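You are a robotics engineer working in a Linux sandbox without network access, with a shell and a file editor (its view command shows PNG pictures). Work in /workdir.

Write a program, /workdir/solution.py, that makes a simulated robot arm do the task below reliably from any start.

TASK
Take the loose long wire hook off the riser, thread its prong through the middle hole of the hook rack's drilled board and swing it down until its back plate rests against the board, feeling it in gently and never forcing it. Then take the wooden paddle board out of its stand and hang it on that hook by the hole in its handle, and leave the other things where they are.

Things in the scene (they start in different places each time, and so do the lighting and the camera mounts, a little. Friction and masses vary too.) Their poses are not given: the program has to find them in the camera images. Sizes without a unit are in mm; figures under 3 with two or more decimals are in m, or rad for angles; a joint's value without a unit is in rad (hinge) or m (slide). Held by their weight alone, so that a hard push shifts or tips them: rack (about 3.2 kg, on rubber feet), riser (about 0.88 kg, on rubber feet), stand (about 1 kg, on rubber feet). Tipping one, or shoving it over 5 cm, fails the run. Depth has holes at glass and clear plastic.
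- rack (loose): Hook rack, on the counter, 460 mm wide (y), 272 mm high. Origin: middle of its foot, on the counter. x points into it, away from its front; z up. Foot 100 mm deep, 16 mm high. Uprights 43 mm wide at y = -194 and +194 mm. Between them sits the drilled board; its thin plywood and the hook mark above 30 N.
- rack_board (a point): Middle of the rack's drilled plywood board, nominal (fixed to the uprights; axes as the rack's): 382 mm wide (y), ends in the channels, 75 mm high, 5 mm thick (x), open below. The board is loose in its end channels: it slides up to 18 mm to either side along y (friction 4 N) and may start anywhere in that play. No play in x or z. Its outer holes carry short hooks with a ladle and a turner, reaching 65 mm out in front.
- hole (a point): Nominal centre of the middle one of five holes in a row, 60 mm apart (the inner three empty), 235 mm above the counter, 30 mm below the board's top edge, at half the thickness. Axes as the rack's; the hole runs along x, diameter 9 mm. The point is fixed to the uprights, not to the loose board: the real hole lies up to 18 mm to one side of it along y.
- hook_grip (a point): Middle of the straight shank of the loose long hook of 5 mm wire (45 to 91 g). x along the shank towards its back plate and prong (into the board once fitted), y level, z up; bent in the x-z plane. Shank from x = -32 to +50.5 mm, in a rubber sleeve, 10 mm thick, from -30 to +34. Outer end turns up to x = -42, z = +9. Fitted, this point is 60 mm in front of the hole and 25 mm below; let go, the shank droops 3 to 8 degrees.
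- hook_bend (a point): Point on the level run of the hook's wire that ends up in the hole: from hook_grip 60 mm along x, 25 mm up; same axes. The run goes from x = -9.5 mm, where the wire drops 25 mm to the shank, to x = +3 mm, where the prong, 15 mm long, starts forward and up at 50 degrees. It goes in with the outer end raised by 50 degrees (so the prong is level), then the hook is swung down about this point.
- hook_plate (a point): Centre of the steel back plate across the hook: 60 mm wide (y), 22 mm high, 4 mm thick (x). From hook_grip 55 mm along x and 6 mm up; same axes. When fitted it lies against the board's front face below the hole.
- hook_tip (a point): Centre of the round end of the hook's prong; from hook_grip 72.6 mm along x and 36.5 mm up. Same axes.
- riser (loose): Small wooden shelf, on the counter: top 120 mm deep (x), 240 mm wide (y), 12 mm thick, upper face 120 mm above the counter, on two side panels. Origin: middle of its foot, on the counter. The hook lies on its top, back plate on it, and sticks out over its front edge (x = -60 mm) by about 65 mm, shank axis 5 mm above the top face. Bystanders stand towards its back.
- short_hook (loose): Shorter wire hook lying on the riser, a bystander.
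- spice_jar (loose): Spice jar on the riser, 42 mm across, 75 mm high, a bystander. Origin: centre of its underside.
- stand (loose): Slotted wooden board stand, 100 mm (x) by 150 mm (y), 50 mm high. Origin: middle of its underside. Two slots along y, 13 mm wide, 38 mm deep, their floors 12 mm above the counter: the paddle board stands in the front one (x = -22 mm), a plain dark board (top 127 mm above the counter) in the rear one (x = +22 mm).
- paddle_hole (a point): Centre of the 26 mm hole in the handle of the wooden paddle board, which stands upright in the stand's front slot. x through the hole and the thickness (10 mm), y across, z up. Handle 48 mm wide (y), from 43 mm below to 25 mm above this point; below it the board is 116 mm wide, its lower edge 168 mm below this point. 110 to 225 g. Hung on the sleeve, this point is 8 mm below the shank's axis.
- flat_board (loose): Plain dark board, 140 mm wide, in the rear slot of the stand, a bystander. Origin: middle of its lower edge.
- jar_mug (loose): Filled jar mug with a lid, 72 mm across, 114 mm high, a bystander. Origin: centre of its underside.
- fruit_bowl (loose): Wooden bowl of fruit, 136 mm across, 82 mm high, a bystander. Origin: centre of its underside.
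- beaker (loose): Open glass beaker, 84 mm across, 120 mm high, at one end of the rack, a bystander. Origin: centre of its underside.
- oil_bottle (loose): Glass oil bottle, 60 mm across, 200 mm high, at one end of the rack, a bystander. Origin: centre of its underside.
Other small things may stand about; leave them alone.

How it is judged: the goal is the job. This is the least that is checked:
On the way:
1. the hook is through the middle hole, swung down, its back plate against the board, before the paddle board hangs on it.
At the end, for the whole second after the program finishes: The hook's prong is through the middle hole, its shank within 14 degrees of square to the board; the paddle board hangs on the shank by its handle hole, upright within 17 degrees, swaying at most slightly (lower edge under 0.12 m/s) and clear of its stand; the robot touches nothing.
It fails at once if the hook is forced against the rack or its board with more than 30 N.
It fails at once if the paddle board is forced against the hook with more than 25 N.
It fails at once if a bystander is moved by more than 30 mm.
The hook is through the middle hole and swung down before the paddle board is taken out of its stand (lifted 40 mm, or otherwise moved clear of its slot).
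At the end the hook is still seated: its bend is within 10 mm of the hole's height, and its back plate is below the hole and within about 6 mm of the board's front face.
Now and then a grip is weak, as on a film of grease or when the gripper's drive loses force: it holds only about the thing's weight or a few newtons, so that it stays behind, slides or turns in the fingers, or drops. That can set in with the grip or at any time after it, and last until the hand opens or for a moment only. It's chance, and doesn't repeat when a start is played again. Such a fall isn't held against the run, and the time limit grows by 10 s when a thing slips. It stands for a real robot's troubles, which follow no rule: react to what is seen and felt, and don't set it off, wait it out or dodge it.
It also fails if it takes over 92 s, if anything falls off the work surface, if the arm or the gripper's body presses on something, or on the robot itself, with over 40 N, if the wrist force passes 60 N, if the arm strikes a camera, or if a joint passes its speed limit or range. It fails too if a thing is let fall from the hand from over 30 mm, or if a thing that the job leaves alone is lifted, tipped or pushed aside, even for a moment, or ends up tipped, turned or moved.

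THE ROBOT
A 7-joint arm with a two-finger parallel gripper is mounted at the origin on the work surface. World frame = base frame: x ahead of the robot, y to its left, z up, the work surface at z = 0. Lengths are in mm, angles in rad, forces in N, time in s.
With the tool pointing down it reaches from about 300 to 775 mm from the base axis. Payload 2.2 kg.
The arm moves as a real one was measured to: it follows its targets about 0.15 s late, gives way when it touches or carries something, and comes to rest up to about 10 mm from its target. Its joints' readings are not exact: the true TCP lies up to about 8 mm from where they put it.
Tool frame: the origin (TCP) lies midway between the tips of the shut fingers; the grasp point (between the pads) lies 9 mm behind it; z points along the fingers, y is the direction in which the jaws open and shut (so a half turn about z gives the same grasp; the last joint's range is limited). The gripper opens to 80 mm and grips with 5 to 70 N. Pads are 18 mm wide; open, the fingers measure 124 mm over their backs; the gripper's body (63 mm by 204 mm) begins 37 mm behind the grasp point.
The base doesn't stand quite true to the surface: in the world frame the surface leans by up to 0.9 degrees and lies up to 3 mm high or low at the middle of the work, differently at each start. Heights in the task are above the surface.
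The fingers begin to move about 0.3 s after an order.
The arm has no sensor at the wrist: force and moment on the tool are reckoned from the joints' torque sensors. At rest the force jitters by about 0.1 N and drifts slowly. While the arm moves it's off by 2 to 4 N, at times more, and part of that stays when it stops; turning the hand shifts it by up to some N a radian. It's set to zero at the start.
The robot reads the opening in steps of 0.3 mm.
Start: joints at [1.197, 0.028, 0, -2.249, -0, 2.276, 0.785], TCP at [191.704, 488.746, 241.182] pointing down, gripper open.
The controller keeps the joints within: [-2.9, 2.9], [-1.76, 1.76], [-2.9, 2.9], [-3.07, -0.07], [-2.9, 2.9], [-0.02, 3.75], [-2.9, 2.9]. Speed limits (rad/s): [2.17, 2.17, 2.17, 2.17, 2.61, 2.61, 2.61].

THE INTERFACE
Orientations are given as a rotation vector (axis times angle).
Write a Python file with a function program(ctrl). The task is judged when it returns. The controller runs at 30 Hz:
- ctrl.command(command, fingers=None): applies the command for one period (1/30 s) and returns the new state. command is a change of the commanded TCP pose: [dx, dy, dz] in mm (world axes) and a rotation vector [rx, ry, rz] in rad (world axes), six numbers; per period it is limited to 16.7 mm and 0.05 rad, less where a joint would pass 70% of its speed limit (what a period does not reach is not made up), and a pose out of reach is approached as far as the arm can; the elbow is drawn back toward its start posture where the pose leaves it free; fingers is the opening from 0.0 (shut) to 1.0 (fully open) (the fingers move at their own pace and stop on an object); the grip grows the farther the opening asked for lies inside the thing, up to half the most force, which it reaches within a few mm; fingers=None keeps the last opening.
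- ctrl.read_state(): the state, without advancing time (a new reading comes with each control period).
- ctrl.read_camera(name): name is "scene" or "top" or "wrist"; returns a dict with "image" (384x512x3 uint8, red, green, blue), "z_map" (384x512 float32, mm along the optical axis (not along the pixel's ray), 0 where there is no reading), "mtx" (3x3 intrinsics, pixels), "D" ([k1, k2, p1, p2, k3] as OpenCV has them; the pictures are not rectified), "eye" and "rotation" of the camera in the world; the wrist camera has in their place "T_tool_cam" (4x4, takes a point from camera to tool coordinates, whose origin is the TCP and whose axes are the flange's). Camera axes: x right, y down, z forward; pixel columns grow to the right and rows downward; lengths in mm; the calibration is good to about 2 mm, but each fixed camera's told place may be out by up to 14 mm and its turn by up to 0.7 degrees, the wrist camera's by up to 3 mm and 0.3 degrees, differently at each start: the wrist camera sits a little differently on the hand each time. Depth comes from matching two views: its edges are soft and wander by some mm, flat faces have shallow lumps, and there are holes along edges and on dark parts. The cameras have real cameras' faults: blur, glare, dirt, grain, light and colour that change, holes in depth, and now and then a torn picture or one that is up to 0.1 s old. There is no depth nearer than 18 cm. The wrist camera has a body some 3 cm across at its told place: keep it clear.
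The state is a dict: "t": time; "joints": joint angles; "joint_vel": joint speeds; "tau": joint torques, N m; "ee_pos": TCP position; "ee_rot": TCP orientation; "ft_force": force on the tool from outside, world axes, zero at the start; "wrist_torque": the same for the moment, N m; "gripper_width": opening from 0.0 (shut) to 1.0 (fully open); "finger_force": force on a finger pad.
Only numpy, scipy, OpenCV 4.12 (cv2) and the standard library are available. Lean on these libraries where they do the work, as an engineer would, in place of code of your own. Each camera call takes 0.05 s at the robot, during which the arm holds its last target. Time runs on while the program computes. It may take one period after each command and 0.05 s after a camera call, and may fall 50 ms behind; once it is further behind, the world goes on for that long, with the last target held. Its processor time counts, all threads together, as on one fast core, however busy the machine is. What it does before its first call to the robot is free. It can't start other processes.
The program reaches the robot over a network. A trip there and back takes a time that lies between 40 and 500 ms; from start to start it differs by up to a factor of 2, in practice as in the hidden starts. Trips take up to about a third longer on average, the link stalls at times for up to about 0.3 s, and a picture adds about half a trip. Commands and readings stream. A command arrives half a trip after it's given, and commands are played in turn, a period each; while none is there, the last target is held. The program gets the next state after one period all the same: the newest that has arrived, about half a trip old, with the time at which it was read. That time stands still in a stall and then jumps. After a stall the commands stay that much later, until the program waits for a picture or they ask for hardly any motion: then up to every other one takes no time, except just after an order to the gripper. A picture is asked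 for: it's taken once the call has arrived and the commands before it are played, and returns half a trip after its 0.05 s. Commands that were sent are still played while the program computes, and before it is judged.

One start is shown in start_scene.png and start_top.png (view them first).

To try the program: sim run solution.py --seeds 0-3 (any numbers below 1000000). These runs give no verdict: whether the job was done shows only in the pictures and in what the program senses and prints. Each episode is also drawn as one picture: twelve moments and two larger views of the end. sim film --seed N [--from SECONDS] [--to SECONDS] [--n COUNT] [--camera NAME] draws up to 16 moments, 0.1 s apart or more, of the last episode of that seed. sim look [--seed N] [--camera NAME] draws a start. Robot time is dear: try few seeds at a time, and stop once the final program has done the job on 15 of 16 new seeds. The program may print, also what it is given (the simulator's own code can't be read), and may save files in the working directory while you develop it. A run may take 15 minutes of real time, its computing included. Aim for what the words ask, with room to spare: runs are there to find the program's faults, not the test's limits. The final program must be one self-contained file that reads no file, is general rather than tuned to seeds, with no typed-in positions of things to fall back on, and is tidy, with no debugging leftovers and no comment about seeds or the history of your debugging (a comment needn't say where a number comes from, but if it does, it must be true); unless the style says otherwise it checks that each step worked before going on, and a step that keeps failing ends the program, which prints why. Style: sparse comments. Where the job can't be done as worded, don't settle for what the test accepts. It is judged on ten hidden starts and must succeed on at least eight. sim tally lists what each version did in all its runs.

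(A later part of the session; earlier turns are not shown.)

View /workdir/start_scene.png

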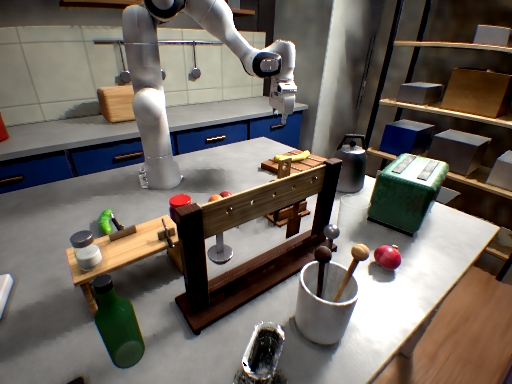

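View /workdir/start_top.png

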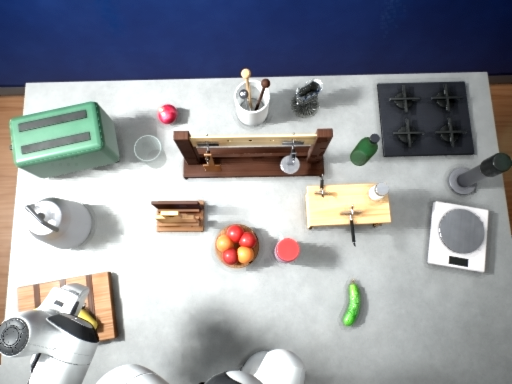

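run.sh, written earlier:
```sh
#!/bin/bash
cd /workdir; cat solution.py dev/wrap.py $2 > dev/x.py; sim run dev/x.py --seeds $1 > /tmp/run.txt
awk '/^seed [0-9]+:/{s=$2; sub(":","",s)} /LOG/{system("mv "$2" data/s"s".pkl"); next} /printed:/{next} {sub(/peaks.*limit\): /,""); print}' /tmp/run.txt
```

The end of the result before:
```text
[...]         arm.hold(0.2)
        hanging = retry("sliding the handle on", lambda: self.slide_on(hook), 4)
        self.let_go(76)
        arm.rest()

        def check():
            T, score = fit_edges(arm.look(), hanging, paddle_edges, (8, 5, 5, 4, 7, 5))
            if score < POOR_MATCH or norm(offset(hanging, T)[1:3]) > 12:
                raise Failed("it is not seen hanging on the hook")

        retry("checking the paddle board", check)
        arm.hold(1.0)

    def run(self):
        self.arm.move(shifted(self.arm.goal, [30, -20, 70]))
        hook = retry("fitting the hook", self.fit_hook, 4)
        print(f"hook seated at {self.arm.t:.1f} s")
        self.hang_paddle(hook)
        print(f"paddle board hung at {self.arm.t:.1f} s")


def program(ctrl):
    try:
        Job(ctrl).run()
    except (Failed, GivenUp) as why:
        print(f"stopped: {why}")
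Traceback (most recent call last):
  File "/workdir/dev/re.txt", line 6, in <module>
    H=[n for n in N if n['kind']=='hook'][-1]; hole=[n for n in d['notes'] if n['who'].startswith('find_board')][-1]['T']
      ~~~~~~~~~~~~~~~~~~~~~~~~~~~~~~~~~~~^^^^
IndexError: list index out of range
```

```bash
cd /workdir; cat > dev/inj.py <<'E'

_sh=Job.sight_hole
Job.sight_hole=lambda self:_sh(self)@rigid([0,0,5.0])
_so=Job.slide_on; _n=[0]
def _slide(self,hook):
    _n[0]+=1
    return _so(self,shifted(hook,-13*Z) if _n[0]==1 else hook)
Job.slide_on=_slide
E
dev/run.sh 27-28 dev/inj.py
```

```text
seed 27: ran (70.73 s, 1.7 s of it while the program computed)
  {'wrist_N': 8.54, 'joint_speed': 0.44}
    the prong met the board; trying beside that spot
    the prong met the board; trying beside that spot
    hook seated at 41.0 s
    sliding the handle on: the handle did not pass over the hook; trying again
    paddle board hung at 69.3 s
seed 28: ran (73.48 s, 1.95 s of it while the program computed)
  {'wrist_N': 8.61, 'joint_speed': 0.69}
    the prong met the board; trying beside that spot
    the prong met the board; trying beside that spot
    hook seated at 42.8 s
    sliding the handle on: the handle did not pass over the hook; trying again
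    paddle board hung at 72.1 s
seed 27 drawn, picture: /workdir/pics/film_50_27.png
seed 28 drawn, picture: /workdir/pics/film_50_28.png
2 run
```

```bash
cd /workdir; sim run solution.py --seeds 100-115 | tee /tmp/final.txt | grep -v -e drawn -e printed: | sed 's/peaks.*limit): //'; python3 - <<'E'
import cv2,numpy as np,re
F=sorted((int(s),p) for s,p in re.findall(r'seed (\d+) drawn, picture: (\S+)',open('/tmp/final.txt').read()))
T=[]
for s,p in F:
    im=cv2.imread(p)[675:]; t=np.hstack([cv2.resize(im[:,:600],(400,300)),cv2.resize(im[60:360,690:1140],(450,300))]); cv2.putText(t,str(s),(5,290),0,.8,(0,255,255),2); T.append(t)
for k in (0,1):
    G=T[8*k:8*k+8]; cv2.imwrite('/tmp/f%d.png'%k,np.vstack([np.hstack(G[i:i+2]) for i in range(0,len(G),2)]))
E
```

View /tmp/f0.png

View /tmp/f1.png

```text
seed 100: ran (55.76 s, 1.75 s of it while the program computed)
  {'wrist_N': 7.88, 'joint_speed': 0.44}
    hook seated at 31.1 s
    paddle board hung at 54.4 s
seed 101: ran (53.66 s, 1.76 s of it while the program computed)
  {'wrist_N': 4.91, 'joint_speed': 0.46}
    hook seated at 30.6 s
    paddle board hung at 52.3 s
seed 102: ran (63.06 s, 3.65 s of it while the program computed)
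  {'wrist_N': 5.47, 'joint_speed': 0.51}
    hook seated at 30.8 s
    taking the paddle board: the paddle board slides in the fingers; trying again
    paddle board hung at 61.7 s
seed 103: ran (55.38 s, 1.13 s of it while the program computed)
  {'wrist_N': 5.63, 'joint_speed': 0.46}
    hook seated at 31.6 s
    paddle board hung at 54.0 s
seed 104: ran (54.06 s, 1.38 s of it while the program computed)
  {'wrist_N': 7.43, 'joint_speed': 0.69}
    hook seated at 31.3 s
    paddle board hung at 52.6 s
seed 105: ran (54.99 s, 1.43 s of it while the program computed)
  {'wrist_N': 5.0, 'joint_speed': 0.69}
    hook seated at 31.7 s
    paddle board hung at 53.6 s
seed 106: ran (55.9 s, 1.83 s of it while the program computed)
  {'wrist_N': 5.03, 'joint_speed': 0.47}
    hook seated at 31.9 s
    paddle board hung at 54.5 s
seed 107: ran (55.48 s, 1.76 s of it while the program computed)
  {'wrist_N': 5.46, 'joint_speed': 0.68}
    hook seated at 31.7 s
    paddle board hung at 54.1 s
seed 108: ran (55.48 s, 1.31 s of it while the program computed)
  {'wrist_N': 6.45, 'joint_speed': 0.69}
    hook seated at 32.6 s
    paddle board hung at 54.1 s
seed 109: ran (61.87 s, 2.3 s of it while the program computed)
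  {'wrist_N': 3.97, 'joint_speed': 0.48}
    hook seated at 29.5 s
    taking the paddle board: the paddle board slides in the fingers; trying again
    paddle board hung at 60.5 s
seed 110: ran (56.28 s, 1.49 s of it while the program computed)
  {'wrist_N': 7.98, 'joint_speed': 0.69}
    hook seated at 33.1 s
    paddle board hung at 54.9 s
seed 111: ran (55.09 s, 1.25 s of it while the program computed)
  {'wrist_N': 7.96, 'joint_speed': 0.45}
    hook seated at 32.0 s
    paddle board hung at 53.7 s
seed 112: ran (57.41 s, 2.95 s of it while the program computed)
  {'wrist_N': 7.77, 'joint_speed': 0.69}
    hook seated at 33.9 s
    paddle board hung at 56.1 s
seed 113: ran (60.6 s, 1.86 s of it while the program computed)
  {'wrist_N': 5.16, 'joint_speed': 0.49}
    hook seated at 30.0 s
    taking the paddle board: the paddle board slides in the fingers; trying again
    paddle board hung at 59.2 s
seed 114: ran (52.94 s, 1.74 s of it while the program computed)
  {'wrist_N': 4.78, 'joint_speed': 0.47}
    hook seated at 29.6 s
    paddle board hung at 51.6 s
seed 115: ran (55.83 s, 1.36 s of it while the program computed)
  {'wrist_N': 4.14, 'joint_speed': 0.69}
    hook seated at 33.3 s
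    paddle board hung at 54.5 s
16 run
```

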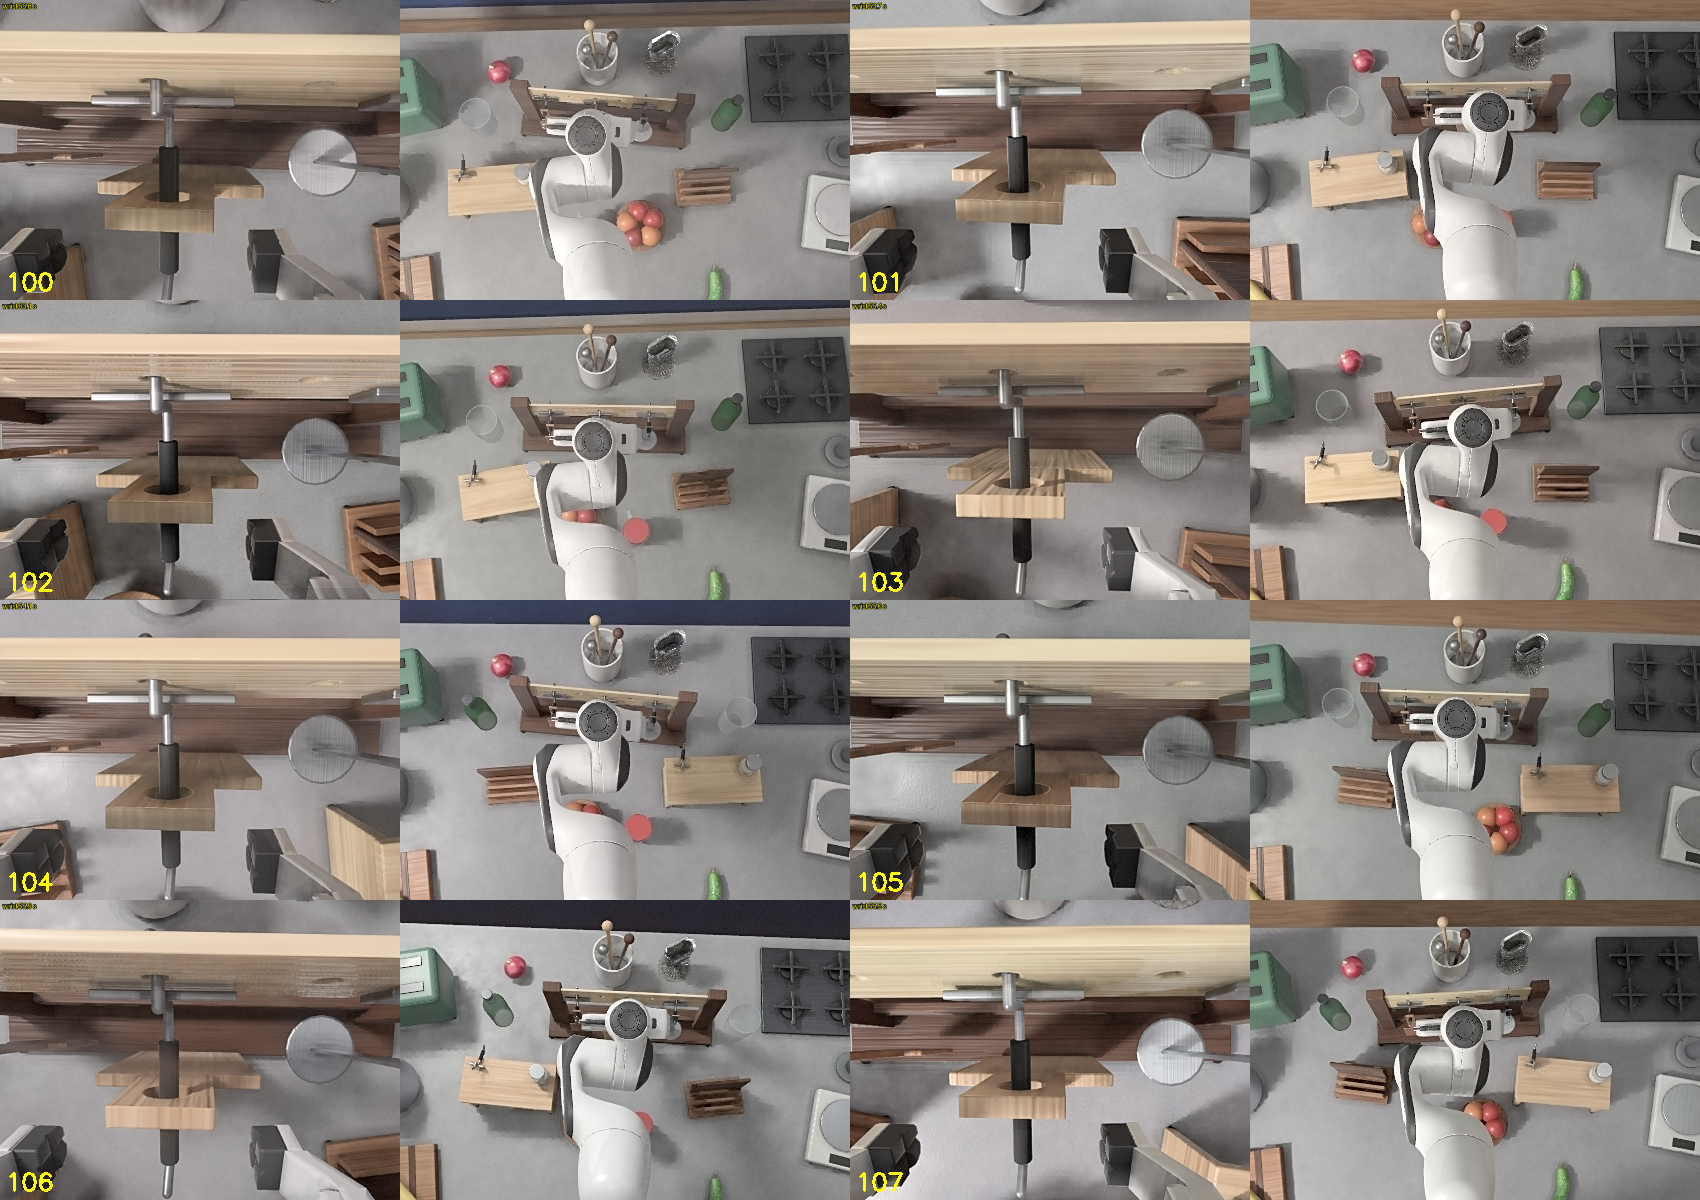

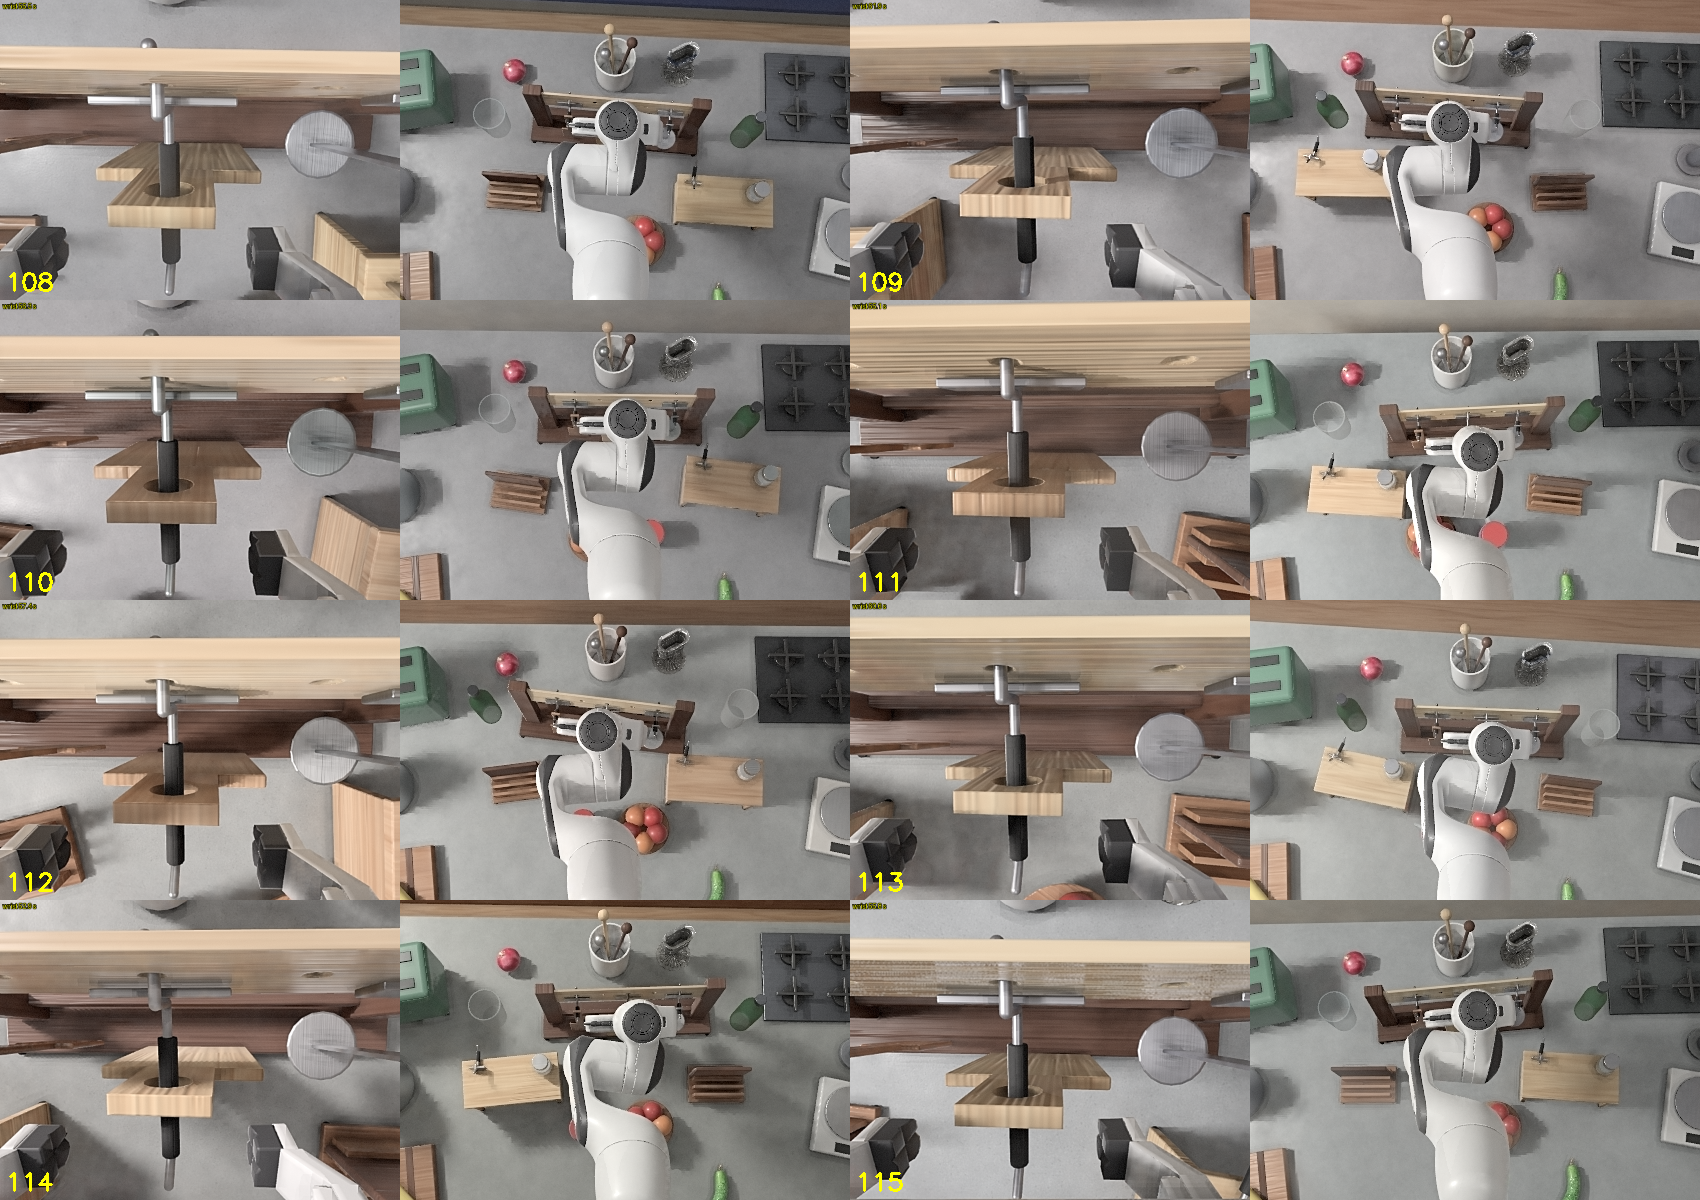

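```bash
cd /workdir; a=$(sim film --seed 102 --from 62.0 --to 63.0 --n 8 --camera wrist | sed 's/.*picture: //'); b=$(sim film --seed 102 --n 12 --camera top | sed 's/.*picture: //'); cp $a /tmp/a.png; cp $b /tmp/b.png; sim tally solution.py | tail -8; grep -nE "seed|debug|open\(|NOTES" solution.py
```

View /tmp/a.png

View /tmp/b.png

```text
version 18, dev/x24.py: 1 runs, on seeds 24; peak wrist force 5 N, highest fall 1 mm, largest shift of a thing to be left alone 0 mm
version 19, dev/x25.py: 1 runs, on seeds 25; peak wrist force 11 N, highest fall 1 mm, largest shift of a thing to be left alone 0 mm
version 20, dev/x20.py: 1 runs, on seeds 20; peak wrist force 3 N, highest fall 246 mm, largest shift of a thing to be left alone 0 mm
version 21, dev/x26.py: 1 runs, on seeds 26; peak wrist force 3 N, highest fall 286 mm, largest shift of a thing to be left alone 0 mm
version 22, dev/x25.py: 1 runs, on seeds 25; peak wrist force 7 N, highest fall 0 mm, largest shift of a thing to be left alone 0 mm
version 23, dev/x24.py: 1 runs, on seeds 24; peak wrist force 11 N, highest fall 1 mm, largest shift of a thing to be left alone 0 mm
version 24, dev/x.py: 2 runs, on seeds 27-28; peak wrist force 9 N, highest fall 1 mm, largest shift of a thing to be left alone 0 mm
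version 25, solution.py as it stands: 16 runs, on seeds 100-115; peak wrist force 8 N, highest fall 1 mm, largest shift of a thing to be left alone 1 mm
210:    def open(self, opening):
411:                                  tol=0, seed=0, polish=False, vectorized=True, updating="deferred")
784:        self.arm.open(opening)
869:        arm.open(60)
```

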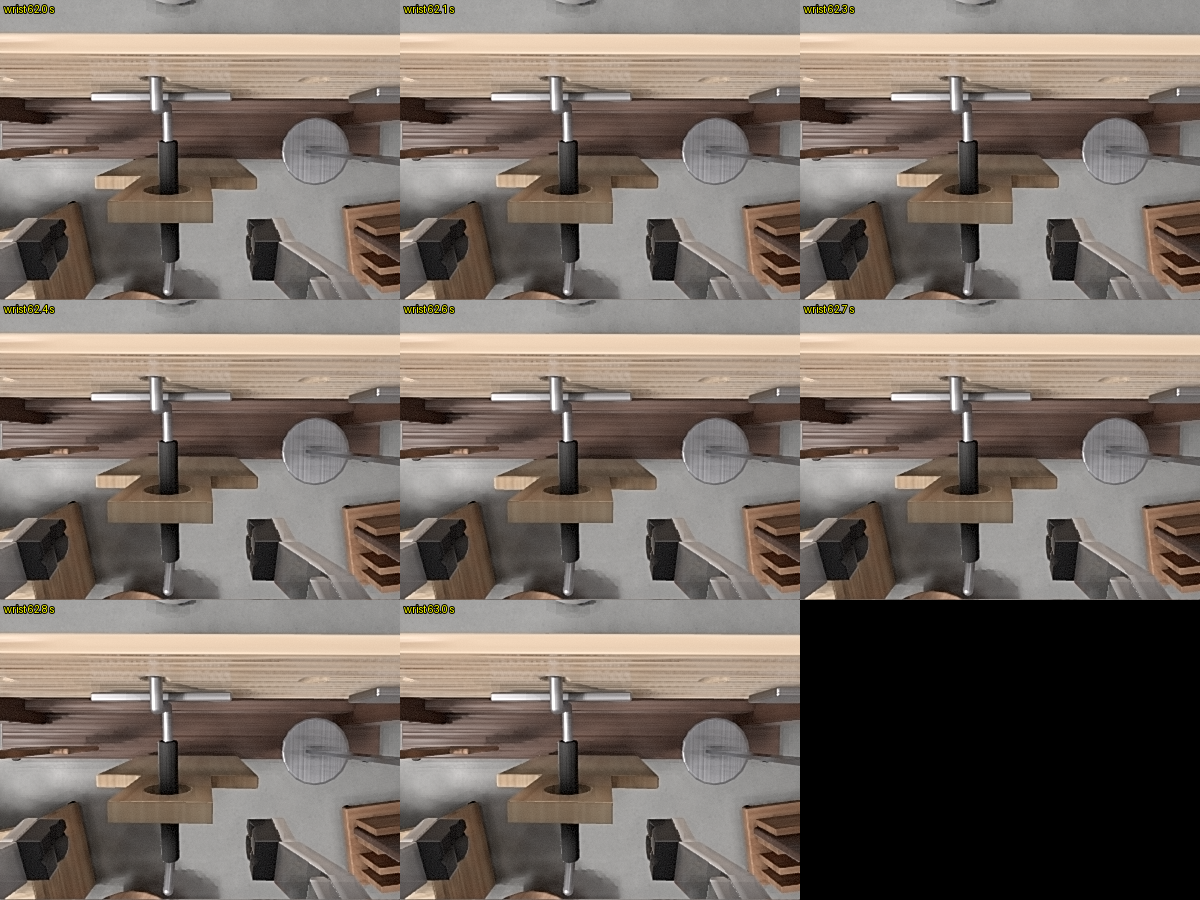

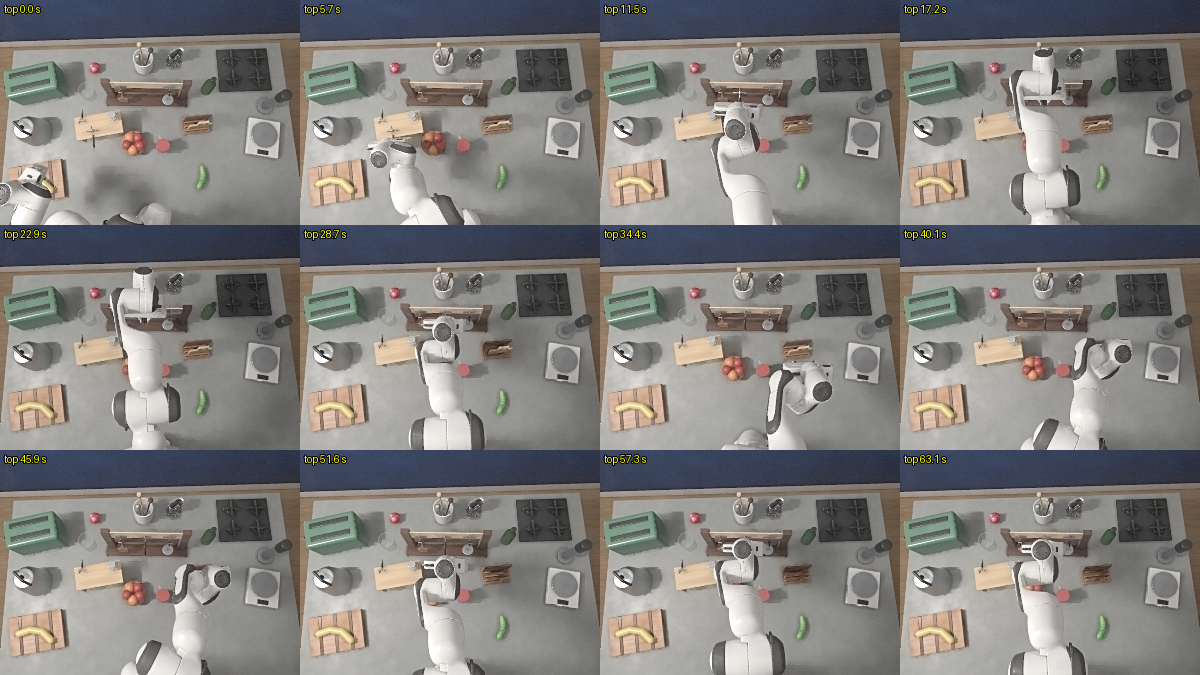

